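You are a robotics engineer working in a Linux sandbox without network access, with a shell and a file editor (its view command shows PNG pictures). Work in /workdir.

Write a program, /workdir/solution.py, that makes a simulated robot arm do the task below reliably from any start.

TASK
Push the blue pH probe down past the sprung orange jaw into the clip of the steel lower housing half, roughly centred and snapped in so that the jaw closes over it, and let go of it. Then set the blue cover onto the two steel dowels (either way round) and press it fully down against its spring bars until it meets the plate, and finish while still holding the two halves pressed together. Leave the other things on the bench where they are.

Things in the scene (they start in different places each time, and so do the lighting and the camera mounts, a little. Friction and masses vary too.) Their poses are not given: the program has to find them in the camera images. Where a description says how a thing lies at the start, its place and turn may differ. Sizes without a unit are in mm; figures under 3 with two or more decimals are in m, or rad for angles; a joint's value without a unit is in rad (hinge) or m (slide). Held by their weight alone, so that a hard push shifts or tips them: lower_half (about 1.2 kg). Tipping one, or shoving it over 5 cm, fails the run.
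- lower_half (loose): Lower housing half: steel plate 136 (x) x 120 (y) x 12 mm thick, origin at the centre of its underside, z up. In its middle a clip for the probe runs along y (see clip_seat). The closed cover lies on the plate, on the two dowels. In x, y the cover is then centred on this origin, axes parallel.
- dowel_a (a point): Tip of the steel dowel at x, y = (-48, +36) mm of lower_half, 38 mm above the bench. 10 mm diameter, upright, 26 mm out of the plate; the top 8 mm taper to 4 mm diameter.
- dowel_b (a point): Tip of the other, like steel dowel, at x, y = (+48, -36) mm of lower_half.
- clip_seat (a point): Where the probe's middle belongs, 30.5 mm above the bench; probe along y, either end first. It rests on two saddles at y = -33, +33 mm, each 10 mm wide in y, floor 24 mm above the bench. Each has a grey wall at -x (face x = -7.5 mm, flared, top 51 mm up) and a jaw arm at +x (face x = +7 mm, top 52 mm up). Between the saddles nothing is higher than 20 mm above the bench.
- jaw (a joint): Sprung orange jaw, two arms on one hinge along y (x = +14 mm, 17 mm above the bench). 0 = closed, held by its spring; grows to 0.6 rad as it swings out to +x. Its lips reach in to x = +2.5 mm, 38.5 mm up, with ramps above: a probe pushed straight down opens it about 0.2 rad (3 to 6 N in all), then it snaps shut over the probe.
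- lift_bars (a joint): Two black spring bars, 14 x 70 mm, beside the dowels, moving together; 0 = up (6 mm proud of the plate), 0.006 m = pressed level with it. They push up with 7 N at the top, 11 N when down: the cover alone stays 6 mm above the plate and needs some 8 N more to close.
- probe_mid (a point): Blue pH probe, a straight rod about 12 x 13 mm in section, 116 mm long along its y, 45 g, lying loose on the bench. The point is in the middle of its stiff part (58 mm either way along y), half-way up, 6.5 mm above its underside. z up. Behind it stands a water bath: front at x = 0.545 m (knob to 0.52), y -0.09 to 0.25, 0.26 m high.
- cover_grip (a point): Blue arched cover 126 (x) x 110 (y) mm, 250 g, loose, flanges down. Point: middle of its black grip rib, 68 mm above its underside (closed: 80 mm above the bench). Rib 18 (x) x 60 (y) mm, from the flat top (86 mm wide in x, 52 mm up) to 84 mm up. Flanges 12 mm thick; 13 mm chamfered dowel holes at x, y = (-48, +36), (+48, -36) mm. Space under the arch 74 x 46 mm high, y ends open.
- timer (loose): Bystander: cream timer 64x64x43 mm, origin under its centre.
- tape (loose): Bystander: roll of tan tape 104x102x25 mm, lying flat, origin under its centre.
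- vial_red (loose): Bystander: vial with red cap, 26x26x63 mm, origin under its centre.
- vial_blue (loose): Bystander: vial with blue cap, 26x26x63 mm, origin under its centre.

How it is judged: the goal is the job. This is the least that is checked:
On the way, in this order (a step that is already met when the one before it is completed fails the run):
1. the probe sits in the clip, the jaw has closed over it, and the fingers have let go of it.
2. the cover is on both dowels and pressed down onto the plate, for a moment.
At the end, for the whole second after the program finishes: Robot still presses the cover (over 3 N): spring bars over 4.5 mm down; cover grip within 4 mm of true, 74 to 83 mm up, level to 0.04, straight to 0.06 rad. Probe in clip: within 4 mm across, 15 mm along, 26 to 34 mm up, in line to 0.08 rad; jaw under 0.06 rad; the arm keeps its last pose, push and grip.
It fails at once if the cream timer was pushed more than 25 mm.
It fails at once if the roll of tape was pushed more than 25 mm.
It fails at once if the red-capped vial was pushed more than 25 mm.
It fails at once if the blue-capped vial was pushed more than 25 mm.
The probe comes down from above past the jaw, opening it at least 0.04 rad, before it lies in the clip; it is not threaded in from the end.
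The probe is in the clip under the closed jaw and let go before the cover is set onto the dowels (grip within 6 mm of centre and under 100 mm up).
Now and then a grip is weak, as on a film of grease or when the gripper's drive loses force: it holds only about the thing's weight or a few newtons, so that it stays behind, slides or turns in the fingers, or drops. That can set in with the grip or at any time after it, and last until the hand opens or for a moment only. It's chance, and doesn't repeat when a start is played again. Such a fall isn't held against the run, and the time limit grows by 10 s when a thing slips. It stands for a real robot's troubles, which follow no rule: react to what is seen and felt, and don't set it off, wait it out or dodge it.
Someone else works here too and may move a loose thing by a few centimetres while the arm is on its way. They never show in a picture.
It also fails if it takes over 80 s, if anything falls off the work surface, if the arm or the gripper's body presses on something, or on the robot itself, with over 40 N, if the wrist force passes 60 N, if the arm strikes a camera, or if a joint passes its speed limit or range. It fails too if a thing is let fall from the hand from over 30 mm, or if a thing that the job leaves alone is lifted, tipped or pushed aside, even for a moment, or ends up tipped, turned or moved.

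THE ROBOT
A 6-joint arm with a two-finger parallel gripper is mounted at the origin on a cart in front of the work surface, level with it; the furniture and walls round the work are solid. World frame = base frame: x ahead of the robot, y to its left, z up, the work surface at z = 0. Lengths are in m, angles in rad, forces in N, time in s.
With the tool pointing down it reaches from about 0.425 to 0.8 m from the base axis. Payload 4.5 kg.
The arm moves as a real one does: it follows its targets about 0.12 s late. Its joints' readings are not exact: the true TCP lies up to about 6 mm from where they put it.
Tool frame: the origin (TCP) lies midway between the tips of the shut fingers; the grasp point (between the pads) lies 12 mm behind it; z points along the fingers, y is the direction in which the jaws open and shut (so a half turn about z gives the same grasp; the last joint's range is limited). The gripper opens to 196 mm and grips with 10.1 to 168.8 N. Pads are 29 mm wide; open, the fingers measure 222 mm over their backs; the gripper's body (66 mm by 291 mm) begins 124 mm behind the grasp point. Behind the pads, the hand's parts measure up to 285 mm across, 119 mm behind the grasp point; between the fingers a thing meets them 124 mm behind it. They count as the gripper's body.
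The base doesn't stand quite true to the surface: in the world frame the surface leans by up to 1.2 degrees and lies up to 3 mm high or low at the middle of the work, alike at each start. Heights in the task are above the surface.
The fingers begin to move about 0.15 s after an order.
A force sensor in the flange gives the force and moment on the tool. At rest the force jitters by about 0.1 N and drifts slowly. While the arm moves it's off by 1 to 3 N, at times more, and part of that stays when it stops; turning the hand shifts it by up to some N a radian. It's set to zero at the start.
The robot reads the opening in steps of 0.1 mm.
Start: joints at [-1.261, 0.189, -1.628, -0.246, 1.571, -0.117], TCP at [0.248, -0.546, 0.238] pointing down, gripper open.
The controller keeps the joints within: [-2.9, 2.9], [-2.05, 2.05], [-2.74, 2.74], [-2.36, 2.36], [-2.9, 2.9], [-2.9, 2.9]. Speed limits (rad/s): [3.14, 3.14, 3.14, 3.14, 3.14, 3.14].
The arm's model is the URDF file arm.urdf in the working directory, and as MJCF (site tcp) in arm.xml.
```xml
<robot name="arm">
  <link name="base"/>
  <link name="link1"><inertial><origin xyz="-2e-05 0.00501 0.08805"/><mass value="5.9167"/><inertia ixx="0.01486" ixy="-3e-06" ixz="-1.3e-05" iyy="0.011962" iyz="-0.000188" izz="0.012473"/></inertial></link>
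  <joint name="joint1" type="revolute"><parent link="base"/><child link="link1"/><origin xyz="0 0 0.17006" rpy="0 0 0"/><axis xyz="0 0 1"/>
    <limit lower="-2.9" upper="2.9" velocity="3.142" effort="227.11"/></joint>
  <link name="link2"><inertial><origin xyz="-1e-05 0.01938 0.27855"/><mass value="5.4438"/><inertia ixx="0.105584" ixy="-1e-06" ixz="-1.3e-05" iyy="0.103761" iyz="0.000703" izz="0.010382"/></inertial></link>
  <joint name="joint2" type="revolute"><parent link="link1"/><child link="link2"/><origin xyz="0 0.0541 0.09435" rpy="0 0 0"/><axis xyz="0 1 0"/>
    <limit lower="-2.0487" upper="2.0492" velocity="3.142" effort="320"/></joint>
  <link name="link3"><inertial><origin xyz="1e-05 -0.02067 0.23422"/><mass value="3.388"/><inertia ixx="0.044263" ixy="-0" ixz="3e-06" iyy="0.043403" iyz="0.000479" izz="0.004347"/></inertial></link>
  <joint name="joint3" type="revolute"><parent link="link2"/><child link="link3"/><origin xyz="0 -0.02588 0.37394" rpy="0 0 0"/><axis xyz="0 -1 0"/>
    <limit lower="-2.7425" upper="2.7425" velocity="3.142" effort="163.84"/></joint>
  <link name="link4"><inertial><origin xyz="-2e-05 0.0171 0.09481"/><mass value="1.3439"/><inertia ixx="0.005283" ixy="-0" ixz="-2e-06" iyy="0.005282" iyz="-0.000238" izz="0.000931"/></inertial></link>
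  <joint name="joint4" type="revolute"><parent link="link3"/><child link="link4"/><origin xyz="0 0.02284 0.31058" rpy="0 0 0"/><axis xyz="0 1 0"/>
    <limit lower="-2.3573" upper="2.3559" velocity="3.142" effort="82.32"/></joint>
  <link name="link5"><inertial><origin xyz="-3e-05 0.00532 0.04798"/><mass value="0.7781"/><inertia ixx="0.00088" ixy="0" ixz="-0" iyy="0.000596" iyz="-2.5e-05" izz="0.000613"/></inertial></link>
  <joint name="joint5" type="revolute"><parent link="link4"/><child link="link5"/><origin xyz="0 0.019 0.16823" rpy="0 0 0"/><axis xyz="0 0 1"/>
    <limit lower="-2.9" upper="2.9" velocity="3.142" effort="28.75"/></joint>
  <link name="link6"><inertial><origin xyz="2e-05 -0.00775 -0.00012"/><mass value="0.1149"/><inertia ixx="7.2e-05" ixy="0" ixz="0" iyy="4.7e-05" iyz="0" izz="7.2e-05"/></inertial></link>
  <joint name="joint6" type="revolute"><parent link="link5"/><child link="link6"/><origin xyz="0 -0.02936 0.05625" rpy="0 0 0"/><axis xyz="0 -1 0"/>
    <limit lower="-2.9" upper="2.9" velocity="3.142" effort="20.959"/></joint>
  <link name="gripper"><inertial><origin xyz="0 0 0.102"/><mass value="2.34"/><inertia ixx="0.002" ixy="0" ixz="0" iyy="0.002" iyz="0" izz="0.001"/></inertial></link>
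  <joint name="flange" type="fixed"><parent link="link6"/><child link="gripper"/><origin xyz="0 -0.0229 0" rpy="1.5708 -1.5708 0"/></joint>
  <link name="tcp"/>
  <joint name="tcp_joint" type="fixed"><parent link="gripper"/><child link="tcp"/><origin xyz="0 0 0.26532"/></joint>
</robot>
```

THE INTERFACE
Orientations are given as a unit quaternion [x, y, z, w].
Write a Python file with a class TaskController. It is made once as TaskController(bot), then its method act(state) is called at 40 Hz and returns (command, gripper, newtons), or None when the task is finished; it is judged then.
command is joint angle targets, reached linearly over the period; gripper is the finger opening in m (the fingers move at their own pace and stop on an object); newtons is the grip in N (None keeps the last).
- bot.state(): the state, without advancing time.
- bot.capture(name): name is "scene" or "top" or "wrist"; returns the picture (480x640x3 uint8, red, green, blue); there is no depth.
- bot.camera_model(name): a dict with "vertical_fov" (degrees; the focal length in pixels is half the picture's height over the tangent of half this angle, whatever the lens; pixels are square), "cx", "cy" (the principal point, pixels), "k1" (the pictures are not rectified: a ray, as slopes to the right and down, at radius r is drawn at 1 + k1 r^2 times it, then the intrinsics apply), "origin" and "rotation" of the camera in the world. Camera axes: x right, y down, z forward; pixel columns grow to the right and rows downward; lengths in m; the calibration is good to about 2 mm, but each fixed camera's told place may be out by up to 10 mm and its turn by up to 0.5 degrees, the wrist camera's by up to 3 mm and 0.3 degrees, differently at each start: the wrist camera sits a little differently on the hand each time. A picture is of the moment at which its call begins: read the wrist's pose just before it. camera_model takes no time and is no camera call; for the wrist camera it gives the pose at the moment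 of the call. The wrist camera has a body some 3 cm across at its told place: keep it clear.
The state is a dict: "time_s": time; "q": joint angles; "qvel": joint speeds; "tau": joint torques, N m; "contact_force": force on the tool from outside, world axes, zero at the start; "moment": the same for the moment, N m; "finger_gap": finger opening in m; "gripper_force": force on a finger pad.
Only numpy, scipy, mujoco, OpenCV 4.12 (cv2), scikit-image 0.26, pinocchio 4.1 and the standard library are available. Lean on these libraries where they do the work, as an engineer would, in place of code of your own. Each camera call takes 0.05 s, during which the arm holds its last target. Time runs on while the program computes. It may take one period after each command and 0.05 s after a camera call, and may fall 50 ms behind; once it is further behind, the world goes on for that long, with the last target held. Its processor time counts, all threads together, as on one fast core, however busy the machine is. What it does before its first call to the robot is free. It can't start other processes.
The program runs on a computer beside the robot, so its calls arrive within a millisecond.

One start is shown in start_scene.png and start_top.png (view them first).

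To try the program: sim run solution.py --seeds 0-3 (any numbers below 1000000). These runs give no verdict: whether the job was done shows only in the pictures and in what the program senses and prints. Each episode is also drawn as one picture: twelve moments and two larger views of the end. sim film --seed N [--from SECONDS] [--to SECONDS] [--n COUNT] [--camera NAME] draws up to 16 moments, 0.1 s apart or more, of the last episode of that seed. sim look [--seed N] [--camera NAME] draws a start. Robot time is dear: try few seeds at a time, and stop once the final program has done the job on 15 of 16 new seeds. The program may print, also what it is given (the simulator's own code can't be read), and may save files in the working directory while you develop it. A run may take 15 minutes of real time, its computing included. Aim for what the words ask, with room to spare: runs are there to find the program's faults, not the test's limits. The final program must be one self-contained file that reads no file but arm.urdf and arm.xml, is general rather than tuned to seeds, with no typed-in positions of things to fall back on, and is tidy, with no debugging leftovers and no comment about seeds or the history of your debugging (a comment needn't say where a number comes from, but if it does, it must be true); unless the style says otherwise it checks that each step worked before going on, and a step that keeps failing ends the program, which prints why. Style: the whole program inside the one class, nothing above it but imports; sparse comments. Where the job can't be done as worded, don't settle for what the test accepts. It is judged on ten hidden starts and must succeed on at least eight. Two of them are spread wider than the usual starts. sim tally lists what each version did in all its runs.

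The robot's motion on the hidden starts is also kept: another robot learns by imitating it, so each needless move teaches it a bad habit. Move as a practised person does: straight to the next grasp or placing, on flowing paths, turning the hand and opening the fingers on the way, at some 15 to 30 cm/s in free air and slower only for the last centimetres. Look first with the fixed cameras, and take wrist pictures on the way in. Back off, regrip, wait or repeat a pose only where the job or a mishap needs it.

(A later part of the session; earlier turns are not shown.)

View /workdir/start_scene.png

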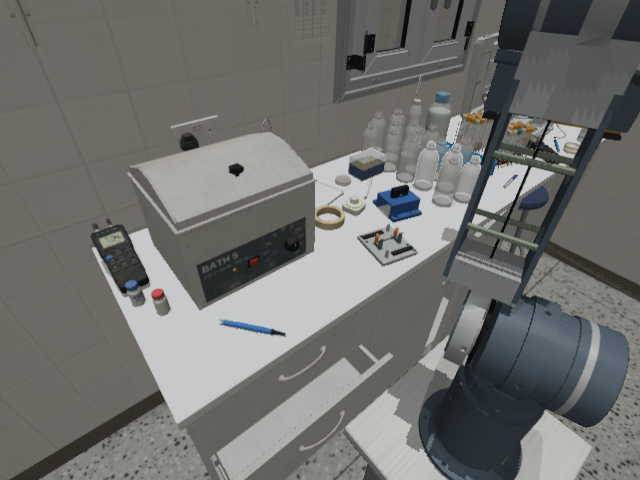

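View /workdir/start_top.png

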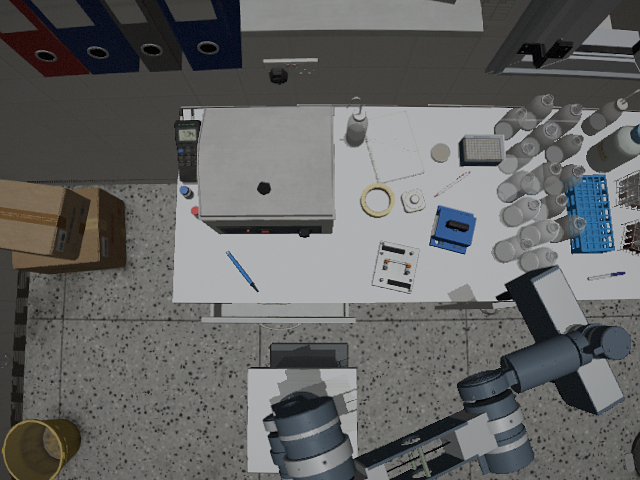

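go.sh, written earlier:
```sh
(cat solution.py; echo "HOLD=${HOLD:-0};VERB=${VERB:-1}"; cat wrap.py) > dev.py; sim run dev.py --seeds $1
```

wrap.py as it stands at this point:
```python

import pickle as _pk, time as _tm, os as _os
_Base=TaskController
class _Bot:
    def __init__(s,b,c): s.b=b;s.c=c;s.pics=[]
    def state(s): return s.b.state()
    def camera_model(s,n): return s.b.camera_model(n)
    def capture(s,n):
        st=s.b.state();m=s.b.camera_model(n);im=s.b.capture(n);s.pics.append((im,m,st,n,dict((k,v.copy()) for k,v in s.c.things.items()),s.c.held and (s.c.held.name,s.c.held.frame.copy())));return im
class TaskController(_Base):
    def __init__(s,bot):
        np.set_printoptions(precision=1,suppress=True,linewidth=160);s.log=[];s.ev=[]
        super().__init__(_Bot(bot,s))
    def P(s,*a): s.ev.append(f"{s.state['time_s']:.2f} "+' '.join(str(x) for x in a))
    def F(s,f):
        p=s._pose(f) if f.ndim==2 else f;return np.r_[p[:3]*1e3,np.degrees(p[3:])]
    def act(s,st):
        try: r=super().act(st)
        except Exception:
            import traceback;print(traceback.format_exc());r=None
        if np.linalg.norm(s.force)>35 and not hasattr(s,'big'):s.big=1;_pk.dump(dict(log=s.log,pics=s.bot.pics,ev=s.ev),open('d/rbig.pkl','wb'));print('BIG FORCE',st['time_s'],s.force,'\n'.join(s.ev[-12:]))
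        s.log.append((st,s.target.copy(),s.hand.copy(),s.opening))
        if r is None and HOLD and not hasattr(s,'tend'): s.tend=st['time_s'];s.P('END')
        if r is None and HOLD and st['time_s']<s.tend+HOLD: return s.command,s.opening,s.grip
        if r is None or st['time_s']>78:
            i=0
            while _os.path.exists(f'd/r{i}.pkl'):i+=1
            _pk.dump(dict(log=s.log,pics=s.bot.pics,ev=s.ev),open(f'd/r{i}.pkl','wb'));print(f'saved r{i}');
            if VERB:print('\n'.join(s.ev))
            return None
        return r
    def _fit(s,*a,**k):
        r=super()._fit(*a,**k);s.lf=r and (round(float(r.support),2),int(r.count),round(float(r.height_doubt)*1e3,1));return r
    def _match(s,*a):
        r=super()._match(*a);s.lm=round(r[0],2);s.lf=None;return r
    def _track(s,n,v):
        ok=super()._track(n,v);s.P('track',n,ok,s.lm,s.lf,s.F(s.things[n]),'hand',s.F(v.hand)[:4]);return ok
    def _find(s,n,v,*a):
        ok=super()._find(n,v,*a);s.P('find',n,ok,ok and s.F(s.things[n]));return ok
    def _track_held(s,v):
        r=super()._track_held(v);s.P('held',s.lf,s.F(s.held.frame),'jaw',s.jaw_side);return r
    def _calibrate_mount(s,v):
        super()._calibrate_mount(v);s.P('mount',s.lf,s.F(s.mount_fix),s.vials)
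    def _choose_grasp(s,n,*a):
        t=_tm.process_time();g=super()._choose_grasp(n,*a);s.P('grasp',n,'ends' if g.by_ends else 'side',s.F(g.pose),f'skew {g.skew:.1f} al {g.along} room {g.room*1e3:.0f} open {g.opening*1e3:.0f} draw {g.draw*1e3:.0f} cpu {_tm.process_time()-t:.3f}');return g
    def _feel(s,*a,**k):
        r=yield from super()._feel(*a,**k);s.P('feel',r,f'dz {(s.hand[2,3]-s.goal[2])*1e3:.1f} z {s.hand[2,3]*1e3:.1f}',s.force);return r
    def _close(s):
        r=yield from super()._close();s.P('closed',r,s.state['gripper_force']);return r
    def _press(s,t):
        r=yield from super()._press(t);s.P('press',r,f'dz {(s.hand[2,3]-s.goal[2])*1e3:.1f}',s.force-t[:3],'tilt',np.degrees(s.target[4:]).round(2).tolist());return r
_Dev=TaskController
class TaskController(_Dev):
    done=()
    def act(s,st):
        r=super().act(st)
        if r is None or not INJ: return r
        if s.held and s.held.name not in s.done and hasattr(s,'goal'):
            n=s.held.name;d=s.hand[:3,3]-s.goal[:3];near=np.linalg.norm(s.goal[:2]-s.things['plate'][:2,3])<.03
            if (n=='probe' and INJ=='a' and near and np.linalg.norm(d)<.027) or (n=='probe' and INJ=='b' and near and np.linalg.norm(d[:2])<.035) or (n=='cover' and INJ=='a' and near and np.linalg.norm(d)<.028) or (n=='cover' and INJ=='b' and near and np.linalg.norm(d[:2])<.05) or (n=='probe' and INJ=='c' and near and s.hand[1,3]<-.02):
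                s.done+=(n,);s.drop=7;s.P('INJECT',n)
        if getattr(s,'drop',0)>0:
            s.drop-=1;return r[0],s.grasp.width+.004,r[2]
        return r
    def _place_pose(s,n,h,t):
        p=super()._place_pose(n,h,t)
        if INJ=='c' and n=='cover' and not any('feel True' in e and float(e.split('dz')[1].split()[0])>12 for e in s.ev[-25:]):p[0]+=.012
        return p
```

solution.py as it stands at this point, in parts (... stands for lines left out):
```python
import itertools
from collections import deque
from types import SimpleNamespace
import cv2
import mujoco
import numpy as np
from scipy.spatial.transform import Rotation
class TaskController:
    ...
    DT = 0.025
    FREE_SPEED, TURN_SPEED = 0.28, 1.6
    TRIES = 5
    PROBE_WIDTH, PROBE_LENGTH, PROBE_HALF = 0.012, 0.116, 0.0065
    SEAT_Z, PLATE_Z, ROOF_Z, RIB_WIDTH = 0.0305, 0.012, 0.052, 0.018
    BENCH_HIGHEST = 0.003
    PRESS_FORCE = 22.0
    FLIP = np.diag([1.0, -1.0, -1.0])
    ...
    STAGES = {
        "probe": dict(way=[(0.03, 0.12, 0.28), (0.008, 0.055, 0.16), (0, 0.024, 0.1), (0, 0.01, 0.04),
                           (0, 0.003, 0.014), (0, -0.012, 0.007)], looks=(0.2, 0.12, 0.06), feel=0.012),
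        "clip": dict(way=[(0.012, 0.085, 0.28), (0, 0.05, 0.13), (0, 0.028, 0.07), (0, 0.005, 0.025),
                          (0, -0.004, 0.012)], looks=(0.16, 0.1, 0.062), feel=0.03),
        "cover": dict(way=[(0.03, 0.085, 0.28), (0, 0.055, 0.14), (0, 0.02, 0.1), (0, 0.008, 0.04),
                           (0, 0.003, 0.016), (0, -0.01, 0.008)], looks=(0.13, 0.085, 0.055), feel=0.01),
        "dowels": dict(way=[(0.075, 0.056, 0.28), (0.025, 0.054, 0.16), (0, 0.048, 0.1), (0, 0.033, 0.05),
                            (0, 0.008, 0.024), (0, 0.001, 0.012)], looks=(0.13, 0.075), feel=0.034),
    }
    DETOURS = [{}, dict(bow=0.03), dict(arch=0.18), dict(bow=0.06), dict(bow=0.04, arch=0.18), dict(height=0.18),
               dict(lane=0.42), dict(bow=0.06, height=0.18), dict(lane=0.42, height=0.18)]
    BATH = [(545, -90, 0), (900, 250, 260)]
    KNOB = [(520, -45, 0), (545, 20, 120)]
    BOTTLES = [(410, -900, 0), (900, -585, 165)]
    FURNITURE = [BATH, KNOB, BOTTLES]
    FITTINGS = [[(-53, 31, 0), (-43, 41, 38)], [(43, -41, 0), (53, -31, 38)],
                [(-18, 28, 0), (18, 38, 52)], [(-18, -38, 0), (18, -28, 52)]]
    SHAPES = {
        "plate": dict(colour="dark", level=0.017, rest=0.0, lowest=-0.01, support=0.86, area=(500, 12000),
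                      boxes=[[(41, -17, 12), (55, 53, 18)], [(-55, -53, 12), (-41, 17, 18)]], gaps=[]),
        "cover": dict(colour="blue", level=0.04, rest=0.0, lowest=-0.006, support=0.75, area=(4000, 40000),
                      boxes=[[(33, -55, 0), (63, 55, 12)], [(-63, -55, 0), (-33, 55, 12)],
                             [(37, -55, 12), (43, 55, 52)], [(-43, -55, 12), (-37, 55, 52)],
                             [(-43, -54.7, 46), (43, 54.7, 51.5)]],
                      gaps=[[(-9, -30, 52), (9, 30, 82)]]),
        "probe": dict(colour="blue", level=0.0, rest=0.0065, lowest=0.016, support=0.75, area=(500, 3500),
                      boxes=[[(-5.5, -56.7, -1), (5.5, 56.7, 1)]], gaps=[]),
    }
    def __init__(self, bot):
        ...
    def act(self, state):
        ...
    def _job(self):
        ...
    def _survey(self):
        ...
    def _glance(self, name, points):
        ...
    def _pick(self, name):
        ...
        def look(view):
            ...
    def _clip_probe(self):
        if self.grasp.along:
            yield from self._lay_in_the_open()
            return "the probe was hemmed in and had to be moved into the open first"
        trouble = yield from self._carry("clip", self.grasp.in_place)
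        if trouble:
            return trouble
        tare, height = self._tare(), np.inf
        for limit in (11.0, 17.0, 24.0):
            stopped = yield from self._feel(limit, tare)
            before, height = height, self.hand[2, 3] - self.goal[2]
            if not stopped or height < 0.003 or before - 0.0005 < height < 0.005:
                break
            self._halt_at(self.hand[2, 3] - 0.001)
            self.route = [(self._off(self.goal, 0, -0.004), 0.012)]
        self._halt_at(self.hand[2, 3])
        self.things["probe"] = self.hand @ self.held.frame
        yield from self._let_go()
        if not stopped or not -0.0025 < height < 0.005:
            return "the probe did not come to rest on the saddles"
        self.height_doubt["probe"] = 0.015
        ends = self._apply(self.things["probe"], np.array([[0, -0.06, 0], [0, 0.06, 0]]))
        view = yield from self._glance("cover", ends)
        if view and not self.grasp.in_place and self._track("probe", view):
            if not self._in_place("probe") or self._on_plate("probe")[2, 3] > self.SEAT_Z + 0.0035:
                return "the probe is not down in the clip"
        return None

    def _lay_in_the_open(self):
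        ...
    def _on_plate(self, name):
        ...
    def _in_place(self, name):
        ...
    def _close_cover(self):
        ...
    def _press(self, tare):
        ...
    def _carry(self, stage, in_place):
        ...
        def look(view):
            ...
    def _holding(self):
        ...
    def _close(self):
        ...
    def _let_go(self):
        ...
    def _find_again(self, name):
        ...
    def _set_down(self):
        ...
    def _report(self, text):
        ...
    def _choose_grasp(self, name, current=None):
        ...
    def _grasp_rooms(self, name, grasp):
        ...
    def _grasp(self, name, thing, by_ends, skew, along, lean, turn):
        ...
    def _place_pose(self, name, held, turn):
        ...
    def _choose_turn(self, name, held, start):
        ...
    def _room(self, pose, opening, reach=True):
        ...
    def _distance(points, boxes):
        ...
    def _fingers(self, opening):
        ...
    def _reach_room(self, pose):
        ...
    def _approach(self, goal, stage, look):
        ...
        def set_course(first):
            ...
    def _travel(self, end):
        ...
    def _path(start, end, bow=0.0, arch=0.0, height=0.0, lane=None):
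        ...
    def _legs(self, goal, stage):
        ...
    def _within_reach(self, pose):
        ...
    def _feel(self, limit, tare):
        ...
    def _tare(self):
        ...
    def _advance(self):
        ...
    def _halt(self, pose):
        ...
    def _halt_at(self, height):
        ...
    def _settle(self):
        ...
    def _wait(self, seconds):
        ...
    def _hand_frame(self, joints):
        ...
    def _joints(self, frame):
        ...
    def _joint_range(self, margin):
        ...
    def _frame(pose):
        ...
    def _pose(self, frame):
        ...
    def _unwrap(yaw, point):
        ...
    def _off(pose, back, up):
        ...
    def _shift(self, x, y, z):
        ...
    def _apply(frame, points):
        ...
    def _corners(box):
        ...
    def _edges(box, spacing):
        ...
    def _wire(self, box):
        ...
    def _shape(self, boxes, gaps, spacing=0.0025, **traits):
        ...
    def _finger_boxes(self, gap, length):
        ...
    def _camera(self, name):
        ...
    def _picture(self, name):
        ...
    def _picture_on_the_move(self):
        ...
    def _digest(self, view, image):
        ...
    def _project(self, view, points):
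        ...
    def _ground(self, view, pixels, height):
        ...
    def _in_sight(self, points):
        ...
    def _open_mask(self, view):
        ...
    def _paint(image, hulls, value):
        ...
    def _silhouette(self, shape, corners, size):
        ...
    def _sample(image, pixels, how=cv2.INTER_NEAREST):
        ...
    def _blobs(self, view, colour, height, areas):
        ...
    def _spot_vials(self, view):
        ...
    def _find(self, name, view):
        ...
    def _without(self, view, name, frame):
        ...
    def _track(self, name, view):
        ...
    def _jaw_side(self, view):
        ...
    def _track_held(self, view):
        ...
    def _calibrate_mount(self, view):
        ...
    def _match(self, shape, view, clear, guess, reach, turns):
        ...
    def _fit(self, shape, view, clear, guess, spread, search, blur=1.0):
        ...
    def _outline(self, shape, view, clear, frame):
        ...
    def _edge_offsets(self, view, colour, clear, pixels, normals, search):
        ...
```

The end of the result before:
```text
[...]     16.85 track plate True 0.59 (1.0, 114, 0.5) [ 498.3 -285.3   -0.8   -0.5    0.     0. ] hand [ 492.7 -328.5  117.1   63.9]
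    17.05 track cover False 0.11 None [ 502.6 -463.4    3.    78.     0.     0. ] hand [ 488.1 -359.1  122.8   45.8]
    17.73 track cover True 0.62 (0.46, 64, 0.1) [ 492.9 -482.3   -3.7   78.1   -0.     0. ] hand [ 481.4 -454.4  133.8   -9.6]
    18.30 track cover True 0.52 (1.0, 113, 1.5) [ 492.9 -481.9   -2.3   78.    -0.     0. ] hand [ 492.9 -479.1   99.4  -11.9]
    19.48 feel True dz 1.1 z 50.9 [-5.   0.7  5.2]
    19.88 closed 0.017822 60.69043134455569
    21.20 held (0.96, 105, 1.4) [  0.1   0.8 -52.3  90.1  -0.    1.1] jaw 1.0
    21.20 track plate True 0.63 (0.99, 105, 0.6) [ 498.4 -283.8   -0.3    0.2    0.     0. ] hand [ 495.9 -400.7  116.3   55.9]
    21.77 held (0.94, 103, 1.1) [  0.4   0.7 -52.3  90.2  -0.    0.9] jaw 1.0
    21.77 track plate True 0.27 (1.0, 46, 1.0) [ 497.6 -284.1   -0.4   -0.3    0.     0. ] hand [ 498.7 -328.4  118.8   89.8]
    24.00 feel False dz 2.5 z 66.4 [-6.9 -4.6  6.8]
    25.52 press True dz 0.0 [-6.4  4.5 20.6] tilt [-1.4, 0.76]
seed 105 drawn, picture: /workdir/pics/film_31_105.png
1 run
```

```bash
cd /workdir && python - <<'EOF'
import pickle,numpy as np
for i in (13,14,15,16,17):
    d=pickle.load(open(f'd/r{i}.pkl','rb'))
    L=d['log']
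    st,t,h,o=L[-1]
    print(i,'target-hand mm',((t[:3]-h[:3,3])*1e3).round(2),'F',np.round(st['contact_force'],1),st['gripper_force'])
    for st,t,h,o in L[-110::10]: print('   ',round(st['time_s'],2),round(t[2]*1e3,2),round(h[2,3]*1e3,2),round(st['contact_force'][2],1))
EOF
```

View /workdir/pics/film_30_107.png

```text
13 target-hand mm [-1.07  0.74 -1.51] F [-6.4  2.6 19.4] 60.00975787639618
    16.81 71.14 73.01 -0.9
    17.06 68.14 70.14 6.0
    17.31 66.4 67.47 7.8
    17.56 65.21 66.18 8.8
    17.81 64.44 65.46 13.7
    18.06 64.1 65.35 17.3
    18.31 63.92 65.34 18.5
    18.56 63.83 65.34 19.3
    18.81 63.83 65.34 19.7
    19.06 63.83 65.34 19.3
    19.31 63.83 65.34 19.2
14 target-hand mm [-0.94  0.82 -1.62] F [-9.6  4.4 19.4] 59.965810775756836
    19.17 67.35 69.4 6.2
    19.42 65.8 66.87 6.9
    19.67 64.57 65.65 9.7
    19.92 63.95 65.01 13.2
    20.17 63.51 64.55 16.5
    20.42 63.22 64.49 16.7
    20.67 62.98 64.48 17.6
    20.92 62.86 64.47 19.2
    21.17 62.86 64.47 19.5
    21.42 62.86 64.47 19.6
    21.67 62.86 64.47 19.7
15 target-hand mm [-1.38  0.92 -1.85] F [-6.9  3.5 18.9] 60.12709768518107
    17.56 70.35 72.23 -2.1
    17.81 67.37 69.38 5.9
    18.06 65.71 66.77 6.8
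    18.31 64.36 65.4 7.8
    18.56 63.71 64.9 14.9
    18.81 63.39 64.85 16.7
    19.06 63.14 64.85 17.3
    19.31 62.99 64.84 18.8
    19.56 62.99 64.84 19.1
    19.81 62.99 64.84 19.0
    20.06 62.99 64.84 18.8
16 target-hand mm [-0.98  0.74 -1.49] F [-9.   0.4 19.8] 60.00057578086853
    16.68 69.46 71.56 5.6
    16.93 66.87 68.63 6.6
    17.18 65.69 66.86 8.0
    17.43 64.59 65.75 12.8
    17.68 64.1 65.17 15.3
    17.93 63.81 64.97 18.0
    18.18 63.6 64.97 18.6
    18.43 63.47 64.96 19.3
    18.68 63.47 64.96 19.9
    18.93 63.47 64.96 19.8
    19.18 63.47 64.96 19.8
17 target-hand mm [-1.27  0.88 -2.06] F [-9.6 -2.7 19. ] 60.99554212298244
    22.8 85.08 88.5 -2.0
    23.05 79.08 82.42 -1.7
    23.3 73.28 76.41 -1.5
    23.55 69.52 71.37 -1.8
    23.8 66.55 68.6 5.8
    24.05 64.96 66.05 6.9
    24.3 63.61 64.76 8.4
    24.55 62.96 64.09 14.9
    24.8 62.55 64.01 15.6
    25.05 62.24 64.0 16.7
    25.3 62.01 63.99 18.3
```

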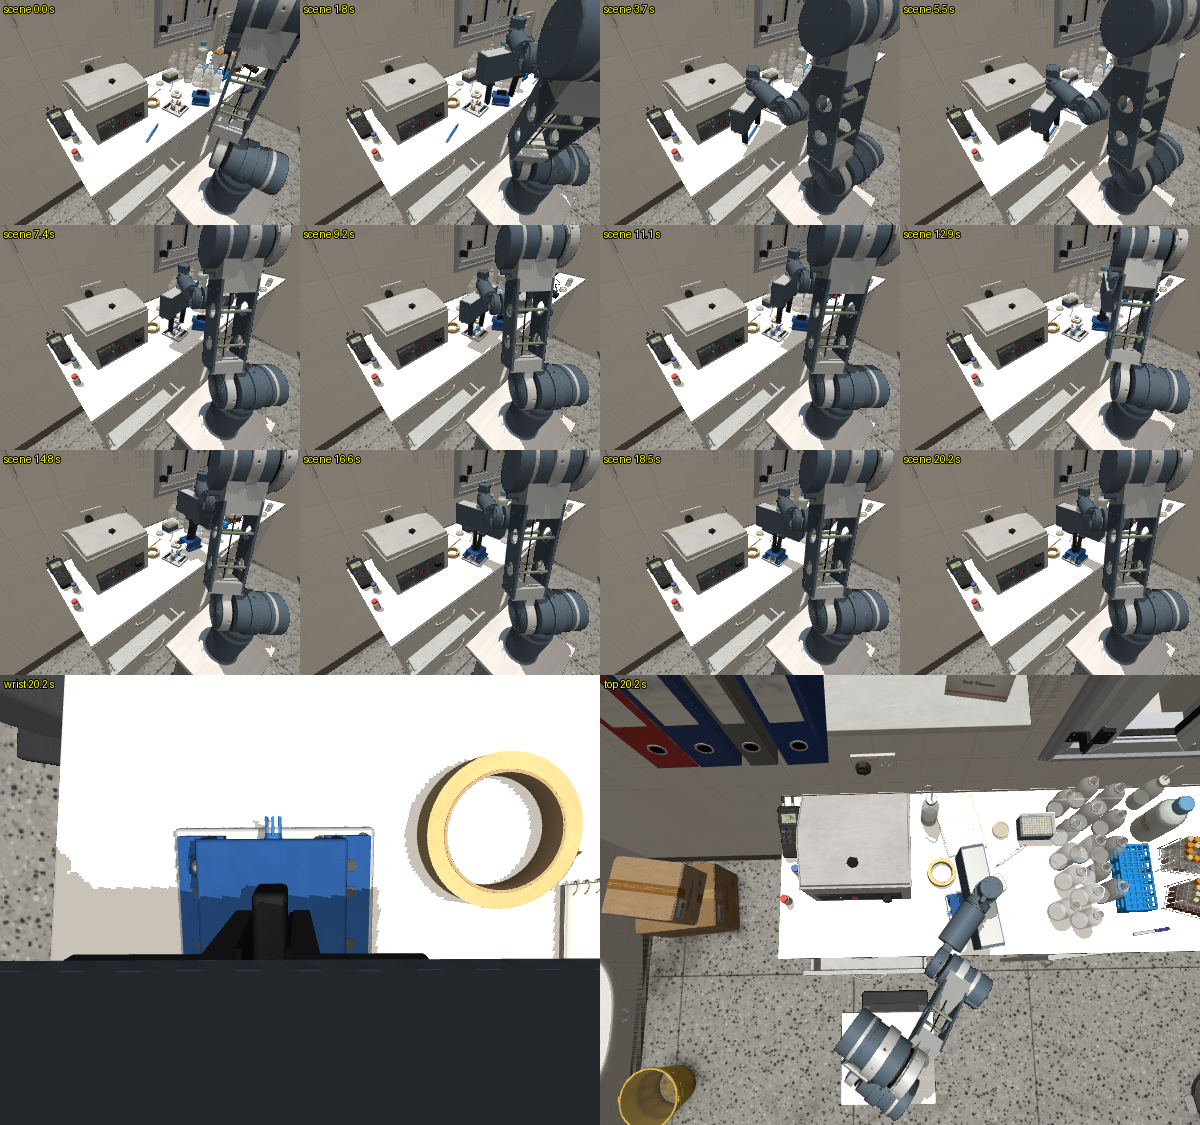

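```bash
cd /workdir && cat > e2.py <<'EOF'
exec(open('ed.py').read())
R('''        tare, height = self._tare(), np.inf
''','''        tare, height, slack = self._tare(), np.inf, min(0.008, 4.5 * self.height_doubt["plate"])
''')
R("if not stopped or height < 0.003 or before - 0.0005 < height < 0.005:","if not stopped or height < slack - 0.002 or before - 0.0005 < height < slack:")
R("not -0.0025 < height < 0.005:","not -0.0025 < height < slack:")
W()
EOF
python e2.py; sed -n 180,212p solution.py; sim run solution.py --seeds 200-203
```

```text
        return None

    def _clip_probe(self):
        if self.grasp.along:
            yield from self._lay_in_the_open()
            return "the probe was hemmed in and had to be moved into the open first"
        trouble = yield from self._carry("clip", self.grasp.in_place)
        if trouble:
            return trouble
        tare, height, slack = self._tare(), np.inf, min(0.008, 4.5 * self.height_doubt["plate"])
        for limit in (11.0, 17.0, 24.0):
            stopped = yield from self._feel(limit, tare)
            before, height = height, self.hand[2, 3] - self.goal[2]
            if not stopped or height < slack - 0.002 or before - 0.0005 < height < slack:
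                break
            self._halt_at(self.hand[2, 3] - 0.001)
            self.route = [(self._off(self.goal, 0, -0.004), 0.012)]
        self._halt_at(self.hand[2, 3])
        self.things["probe"] = self.hand @ self.held.frame
        yield from self._let_go()
        if not stopped or not -0.0025 < height < slack:
            return "the probe did not come to rest on the saddles"
        self.height_doubt["probe"] = 0.015
        ends = self._apply(self.things["probe"], np.array([[0, -0.06, 0], [0, 0.06, 0]]))
        view = yield from self._glance("cover", ends)
        if view and not self.grasp.in_place and self._track("probe", view):
            if not self._in_place("probe") or self._on_plate("probe")[2, 3] > self.SEAT_Z + 0.0035:
                return "the probe is not down in the clip"
        return None

    def _lay_in_the_open(self):
        """Carries the probe to the free strip before the bath, pointing at it."""
        lean = self._pose(self.hand)[4:]
seed 200: ran (19.78 s, 0.18 s of it while the program computed)
  peaks (forces smoothed over 0.04 s; joint_speed as a share of its limit): {'wrist_N': 19.86, 'joint_speed': 0.63}
  printed:
    Probe clipped in, cover pressed down.
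seed 201: ran (22.19 s, 0.27 s of it while the program computed)
  peaks (forces smoothed over 0.04 s; joint_speed as a share of its limit): {'wrist_N': 20.84, 'joint_speed': 0.54}
  printed:
    Probe clipped in, cover pressed down.
seed 202: ran (20.65 s, 0.3 s of it while the program computed)
  peaks (forces smoothed over 0.04 s; joint_speed as a share of its limit): {'wrist_N': 20.95, 'joint_speed': 0.71}
  printed:
    Probe clipped in, cover pressed down.
seed 203: ran (21.86 s, 0.33 s of it while the program computed)
  peaks (forces smoothed over 0.04 s; joint_speed as a share of its limit): {'wrist_N': 22.3, 'joint_speed': 0.6}; upsets: ['probe was moved 23 mm at 3.1 s']
  printed:
    Probe clipped in, cover pressed down.
seed 200 drawn, picture: /workdir/pics/film_35_200.png
seed 201 drawn, picture: /workdir/pics/film_35_201.png
seed 202 drawn, picture: /workdir/pics/film_35_202.png
seed 203 drawn, picture: /workdir/pics/film_35_203.png
4 run
```

```bash
cd /workdir && python - <<'EOF'
import pickle,numpy as np
for i in range(3,18):
    ev=pickle.load(open(f'd/r{i}.pkl','rb'))['ev']
    for a,b in zip(ev,ev[1:]):
        if 'track plate' in a and 'track probe' in b and a.split()[0]==b.split()[0]: print(i,a[:120],'\n  ',b[:120])
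EOF
```

```text
4 12.11 track plate True 0.78 (1.0, 136, 0.5) [ 472.3 -178.1    1.6 -191.8   -0.     0. ] hand [ 514.1 -293.   124.8   55. 
   12.11 track probe True 0.8 (0.83, 81, 2.0) [ 471.6 -177.9   30.2 -191.7    0.1    0. ] hand [ 514.1 -293.   124.8   55.7
5 10.68 track plate True 0.63 (1.0, 104, 0.6) [ 448.5 -278.2    1.6 -186.2   -0.    -0. ] hand [ 459.3 -321.4  117.5   55. 
   10.68 track probe True 0.77 (0.86, 84, 1.9) [ 448.7 -277.3   30.5 -185.9    0.     0. ] hand [ 459.3 -321.4  117.5   55.
6 12.63 track plate False 0.01 None [ 462.8 -198.3   -0.8 -196.2    0.    -0. ] hand [391.7 209.9 198.6  -0. ] 
   12.63 track probe True 0.78 (0.95, 93, 0.1) [475.4 209.6   9.5  90.1   0.   -0. ] hand [391.7 209.9 198.6  -0. ]
7 12.12 track plate True 0.78 (1.0, 136, 0.5) [ 484.  -269.1    0.1 -200.3   -0.     0. ] hand [ 483.5 -307.8  112.7   74. 
   12.12 track probe True 0.83 (0.88, 86, 2.2) [ 484.5 -269.1   29.1 -200.6    0.2    0. ] hand [ 483.5 -307.8  112.7   74.
9 12.14 track plate True 0.4 (1.0, 68, 1.3) [ 481.4 -267.1   -1.6 -197.5   -0.     0. ] hand [ 483.2 -270.    87.4  -16.6] 
   12.14 track probe True 0.78 (0.83, 81, 1.9) [ 481.1 -265.4   29.8  -17.5   -0.2   -0.1] hand [ 483.2 -270.    87.4  -16.
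10 9.62 track plate True 0.73 (1.0, 129, 0.6) [ 475.1 -300.2   -0.1    2.3    0.     0. ] hand [ 477.  -334.8  165.    92.5 
   9.62 track probe True 0.83 (0.96, 94, 3.2) [ 473.8 -309.7   38.     2.4   -0.     0. ] hand [ 477.  -334.8  165.    92.5
11 7.94 track plate True 0.38 (1.0, 68, 1.3) [ 473.8 -282.3   -1.9 -197.7   -0.     0. ] hand [ 416.4 -191.7  164.4   51.8] 
   7.94 track probe True 0.83 (0.97, 95, 0.1) [412.4 -88.3   9.5 120.8  -0.    0. ] hand [ 416.4 -191.7  164.4   51.8]
11 15.74 track plate True 0.74 (1.0, 136, 0.5) [ 475.6 -281.4    0.2 -197.6   -0.     0. ] hand [ 472.5 -323.6  114.8   80. 
   15.74 track probe True 0.79 (0.86, 84, 2.1) [ 475.7 -281.8   29.  -197.7    0.1    0. ] hand [ 472.5 -323.6  114.8   80.
12 9.72 track plate True 0.75 (1.0, 136, 0.6) [ 475.1 -300.3   -0.1    2.3    0.     0. ] hand [ 477.3 -340.1  170.5   92.5 
   9.72 track probe True 0.84 (0.98, 96, 2.9) [ 473.1 -309.4   40.7    2.3   -0.     0. ] hand [ 477.3 -340.1  170.5   92.5
13 10.68 track plate True 0.39 (1.0, 68, 1.4) [ 461.9 -168.4   -1.4   11.7    0.     0. ] hand [ 459.7 -172.    88.9   11.8 
   10.68 track probe True 0.81 (0.84, 82, 1.6) [ 461.7 -166.3   29.8   11.5   -0.3   -0.1] hand [ 459.7 -172.    88.9   11.
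14 11.62 track plate True 0.55 (0.98, 94, 0.6) [ 466.1 -281.2    0.5    7.3    0.     0. ] hand [ 477.1 -313.   115.8   66. 
   11.62 track probe True 0.79 (0.87, 85, 1.9) [ 466.2 -280.7   29.8 -172.9    0.2    0.1] hand [ 477.1 -313.   115.8   66.
15 11.78 track plate True 0.62 (0.93, 105, 0.6) [ 440.9 -286.2    0.5 -199.8   -0.     0. ] hand [ 433.7 -326.1  115.3   55 
   11.78 track probe True 0.77 (0.76, 74, 3.1) [ 441.2 -287.    29.3 -199.7    0.1   -0. ] hand [ 433.7 -326.1  115.3   55.
16 9.53 track plate True 0.39 (1.0, 68, 1.3) [ 453.3 -230.    -0.2   12.1    0.    -0. ] hand [ 452.2 -234.3   89.3   11.2] 
   9.53 track probe True 0.77 (0.86, 84, 1.9) [ 452.7 -229.1   31.2 -168.     0.     0.1] hand [ 452.2 -234.3   89.3   11.2
17 11.60 track plate True 0.7 (1.0, 136, 0.7) [ 497.9 -285.5   -1.5   -0.1    0.     0. ] hand [ 458.5 -284.9  170.2    0.2 
   11.60 track probe True 0.77 (0.87, 85, 2.5) [ 498.3 -286.9   29.8    0.1    0.     0. ] hand [ 458.5 -284.9  170.2    0.
```

```bash
cd /workdir && cat > e3.py <<'EOF'
exec(open('ed.py').read())
R("self.SEAT_Z + 0.0035:","self.SEAT_Z + slack - 0.0015:")
W()
EOF
python e3.py; cp solution.py d/solution_final.py; sim run solution.py --seeds 204-207
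```

```text
seed 204: ran (19.0 s, 0.33 s of it while the program computed)
  peaks (forces smoothed over 0.04 s; joint_speed as a share of its limit): {'wrist_N': 19.92, 'joint_speed': 0.54}
  printed:
    Probe clipped in, cover pressed down.
seed 205: ran (20.17 s, 0.19 s of it while the program computed)
  peaks (forces smoothed over 0.04 s; joint_speed as a share of its limit): {'wrist_N': 19.26, 'joint_speed': 0.58}; upsets: ['probe was moved 21 mm at 2.7 s']
  printed:
    Probe clipped in, cover pressed down.
seed 206: ran (19.22 s, 0.33 s of it while the program computed)
  peaks (forces smoothed over 0.04 s; joint_speed as a share of its limit): {'wrist_N': 18.58, 'joint_speed': 0.68}; upsets: ['probe was moved 22 mm at 2.3 s']
  printed:
    Probe clipped in, cover pressed down.
seed 207: stopped at 3.79 s: the force at the wrist passed 60 N (3.79 s, 0.35 s of it while the program computed)
  peaks (forces smoothed over 0.04 s; joint_speed as a share of its limit): {'wrist_N': 60.91, 'joint_speed': 0.28}; upsets: ['probe was moved 16 mm at 2.4 s']
seed 204 drawn, picture: /workdir/pics/film_39_204.png
seed 205 drawn, picture: /workdir/pics/film_39_205.png
seed 206 drawn, picture: /workdir/pics/film_39_206.png
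seed 207 drawn, picture: /workdir/pics/film_39_207.png
4 run
```

```bash
cd /workdir && sim film --seed 207 --from 2.2 --to 3.8 --n 8 --camera scene; sim film --seed 207 --from 2.2 --to 3.8 --n 12 --camera wrist;  sim film --seed 207 --from 2.2 --to 3.8 --n 8 --camera top
```

View /workdir/pics/film_39_207.png

```text
picture: /workdir/pics/part_4_207.png
picture: /workdir/pics/part_5_207.png
picture: /workdir/pics/part_6_207.png
```

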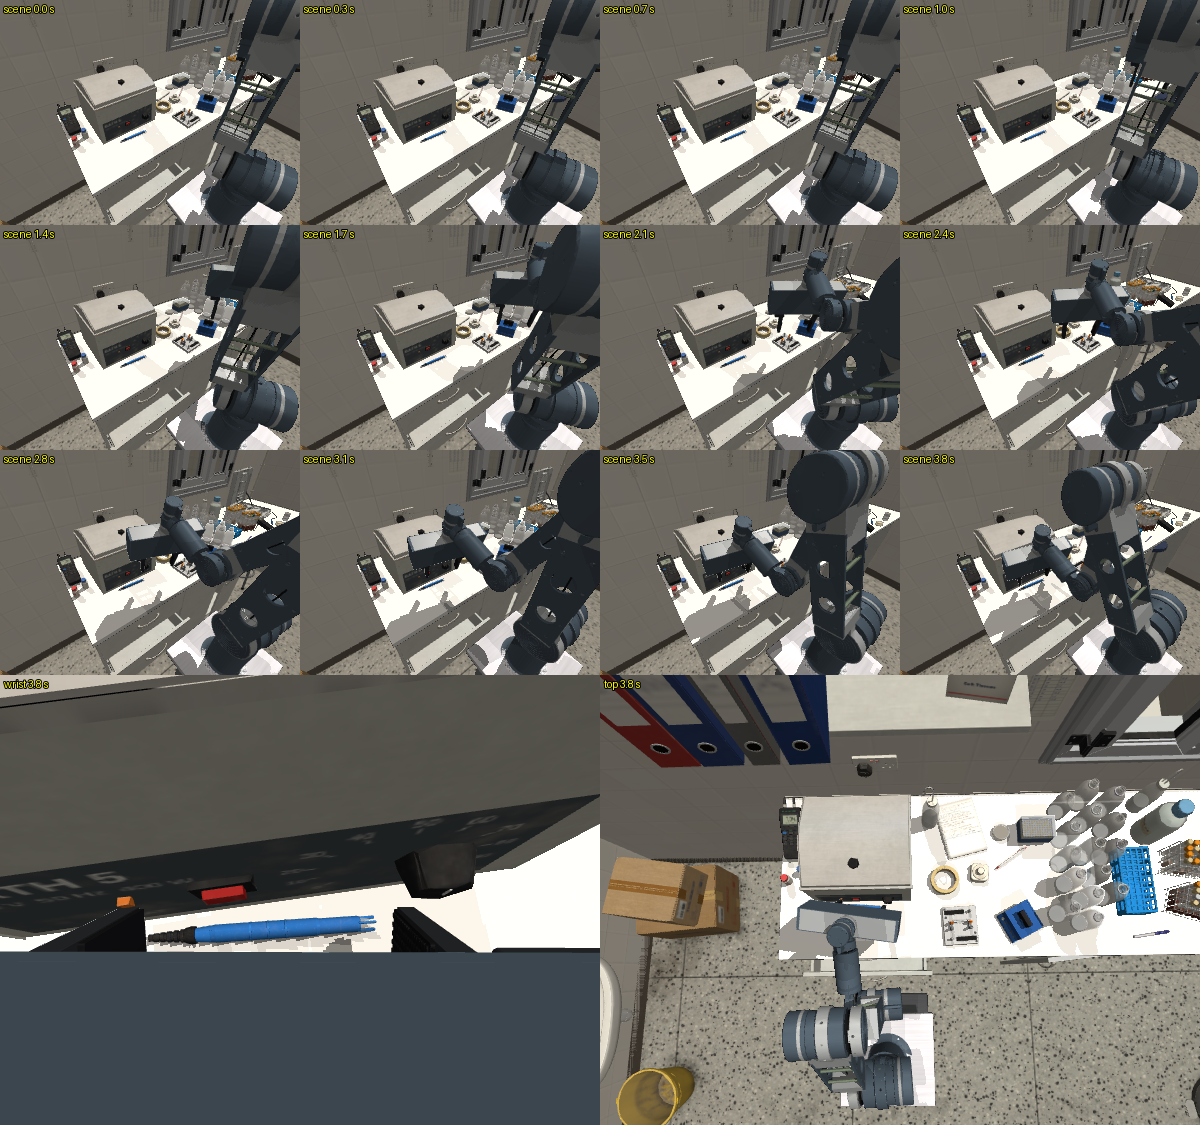

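View /workdir/pics/part_5_207.png

```bash
cd /workdir && sed -i 's/np.linalg.norm(s.force)>35/np.linalg.norm(s.force)>27/; s/s.ev\[-12:\]/s.ev[-20:]/' wrap.py && sh go.sh 207; cat mc.py
```

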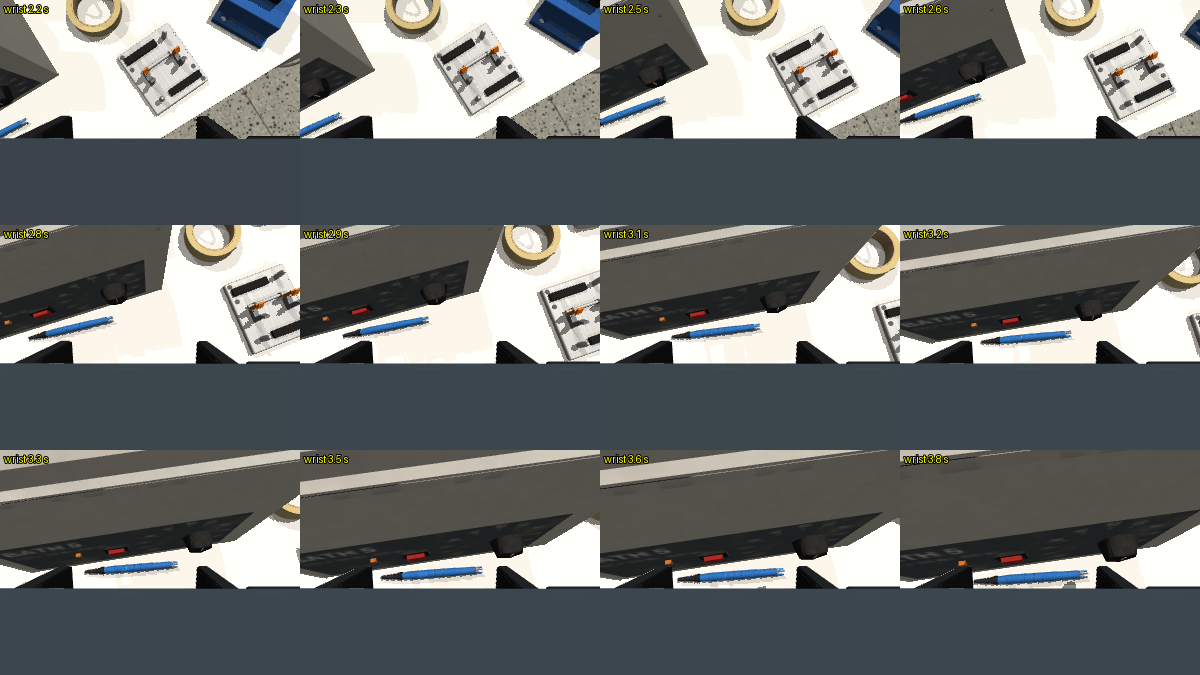

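```text
seed 207: stopped at 3.80 s: the force at the wrist passed 60 N (3.8 s, 0.36 s of it while the program computed)
  peaks (forces smoothed over 0.04 s; joint_speed as a share of its limit): {'wrist_N': 60.65, 'joint_speed': 0.28}; upsets: ['probe was moved 16 mm at 2.4 s']
  printed:
    BIG FORCE 3.7833 [-53.1  -6.   47.6] 0.00 mount (0.78, 87, 0.2) [  -3.    -0.2   -0.3 -359.8   -0.     0. ] {}
    0.00 find plate True [ 446.5 -268.6    3.     6.     0.     0. ]
    0.00 find cover True [ 461.5 -482.3    3.   120.     0.     0. ]
    0.00 find probe True [502.9  73.8   9.5 174.    0.    0. ]
    0.00 grasp probe ends [502.9  73.8   8.  -10.6 -20.1   0. ] skew -0.1 al 0.0 room 13 open 142 draw 0 cpu 0.056
    1.43 track plate True 0.63 (1.0, 113, 1.1) [ 452.4 -266.8   -1.3    1.9    0.    -0. ] hand [ 309.1 -378.1  209.2  -50.7]
    1.43 grasp probe ends [502.9  73.8   8.  -10.6 -20.1   0. ] skew -0.1 al 0.0 room 13 open 142 draw 0 cpu 0.059
    2.76 track probe True 0.85 None [527.1  74.9   9.5 174.7  -0.   -0. ] hand [433.9 -33.6 149.3 -20.4]
    2.76 grasp probe ends [527.1  74.9   8.   -9.9 -20.1   0. ] skew -0.1 al 0.0 room -10 open 142 draw 0 cpu 0.068
    3.31 track probe True 0.84 (0.94, 92, 0.1) [526.   74.2   9.5 174.7  -0.   -0. ] hand [497.4  76.3 118.  -10.3]
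    3.31 grasp probe ends [526.   74.2   8.   -9.8 -20.1   0. ] skew -0.1 al 0.0 room -9 open 142 draw 0 cpu 0.067
    3.71 track probe True 0.63 (0.94, 67, 0.1) [526.3  74.4   9.5 174.5  -0.   -0. ] hand [518.5  76.3  62.8  -9.8]
    3.71 grasp probe ends [526.3  74.4   8.  -10.  -20.1   0. ] skew -0.1 al 0.0 room -9 open 142 draw 0 cpu 0.064
seed 207 drawn, picture: /workdir/pics/film_40_207.png
1 run
import sys,time,numpy as np
from types import SimpleNamespace as NS
from collections import deque
from solution import TaskController as T
np.set_printoptions(precision=0,suppress=True,linewidth=170)
class C(T):
    def _survey(s):
        s.height_doubt={};s.things={k:s._shift(*(s.err),0)@v for k,v in s.true0.items()}
    def _picture(s,n):return None
    def _in_sight(s,p):return False
    def _spot_vials(s,v):pass
    def _track_held(s,v):pass
    def _jaw_side(s,v):return 1
    def _track(s,n,v):s.things[n]=s.true[n].copy();return True
    def _find(s,n,v):s.things[n]=s.true[n].copy();return True
    def _feel(s,l,t):
        z=s.goal[2] if l!=5 else .004
        while s.hand[2,3]>z+.0012 and (s.route or s.moving):yield
        return True
    def _press(s,t):
        yield;return True
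    def _let_go(s):
        if s.held:s.true[s.held.name]=s.hand@s.held.frame
        yield from super()._let_go()
    def _report(s,t):s.rep.append(t)
def run(i):
    rng=np.random.default_rng(i);c=C(None);c.rep=[]
    while 1:
        x,y,a=rng.uniform(.38,.55),rng.uniform(-.04,.33),rng.uniform(-1.57,1.57)
        e=np.array([x,y])+np.outer(np.linspace(-.06,.06,9),[np.cos(a),np.sin(a)])
        if np.hypot(x,y)>.415 and not((e[:,0]>.53)&(e[:,1]<.265)).any() and not((e[:,0]>.505)&(e[:,1]<.03)).any():break
    while 1:
        pl=[rng.uniform(.41,.52),rng.uniform(-.35,-.16),0,rng.uniform(-.5,.4),0,0];cv=[rng.uniform(.41,.62),rng.uniform(-.52,-.3),0,rng.uniform(-1.57,1.57),0,0]
        if cv[1]>-.50 and np.hypot(pl[0]-cv[0],pl[1]-cv[1])>.16 and (pl[0]<.485 or pl[1]<-.19):break
    c.true={'probe':c._frame([x,y,.0095,a-np.pi/2,0,0]),'plate':c._frame(pl),'cover':c._frame(cv)};c.err=rng.normal(0,.008,2)
    c.true0=dict(c.true);c.true0['probe']=c._shift(*(rng.normal(0,.02,2)*(rng.random()<.5)),0)@c.true['probe']
    q=np.array([-1.261,0.189,-1.628,-0.246,1.571,-0.117]);Q=deque([q]*2,2);gap=.196;t=0;worst=(9,0);dev=0;cpu=0;vq=0;zmax=0
    while t<80:
        w=c.grasp.width if hasattr(c,'grasp') and (c.held or c.opening<c.grasp.width) else 0
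        t0=time.process_time();r=c.act(dict(time_s=t,q=q,contact_force=np.zeros(3),moment=np.zeros(3),finger_gap=gap,gripper_force=99));cpu=max(cpu,time.process_time()-t0)
        if r is None:break
        Q.append(r[0]);dq=(Q[0]-q)*.27;q=q+dq;vq=max(vq,np.abs(dq).max()*40);gap+=np.clip(max(r[1],w)-gap,-.005,.005);t+=.025
        H=c._hand_frame(q);room=c._room(c._pose(H),gap,False)
        if room<worst[0]:
            parts={'body':c.body_points[:136],'upper':c.body_points[136:],'fing':c._fingers(gap)}
            if c.held:parts['held']=c._apply(c.held.frame,c.shapes[c.held.name].edges[:,0])
            who=min((c._distance(c._apply(H,p),[np.array(b)/1000]),k,j) for k,p in parts.items() for j,b in enumerate(c.FURNITURE))[1:]
            worst=(room,t,who,c.held and c.held.name,c._pose(H)*[1e3,1e3,1e3,57,57,57],getattr(c,'goal',np.zeros(6))*[1e3,1e3,1e3,57,57,57],round(getattr(c,'grasp',NS(room=0)).room*1e3))
        pass;dev=max(dev,np.linalg.norm(c._hand_frame(r[0])[:3,3]-c.target[:3]))
        if c.held:zmax=max(zmax,H[2,3])
    bad=worst[0]<.004 or dev>.013 or c.rep or t>27
    if bad:print(i,f'probe {x:.3f} {y:.3f} {np.degrees(a):.0f} plate',np.array(pl[:2])*1e3,round(np.degrees(pl[3])),f'room {worst[0]*1e3:.0f}@{worst[1]:.1f} dev {dev*1e3:.0f}',*worst[2:],c.rep,file=sys.stderr)
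    return t,cpu,worst[0],zmax
if __name__=='__main__':
    from multiprocessing import Pool
    R=np.array(Pool(4).map(run,range(int(sys.argv[1]))));np.set_printoptions(precision=3);print(np.percentile(R,[0,10,50,90,100],axis=0),file=sys.stderr)
```

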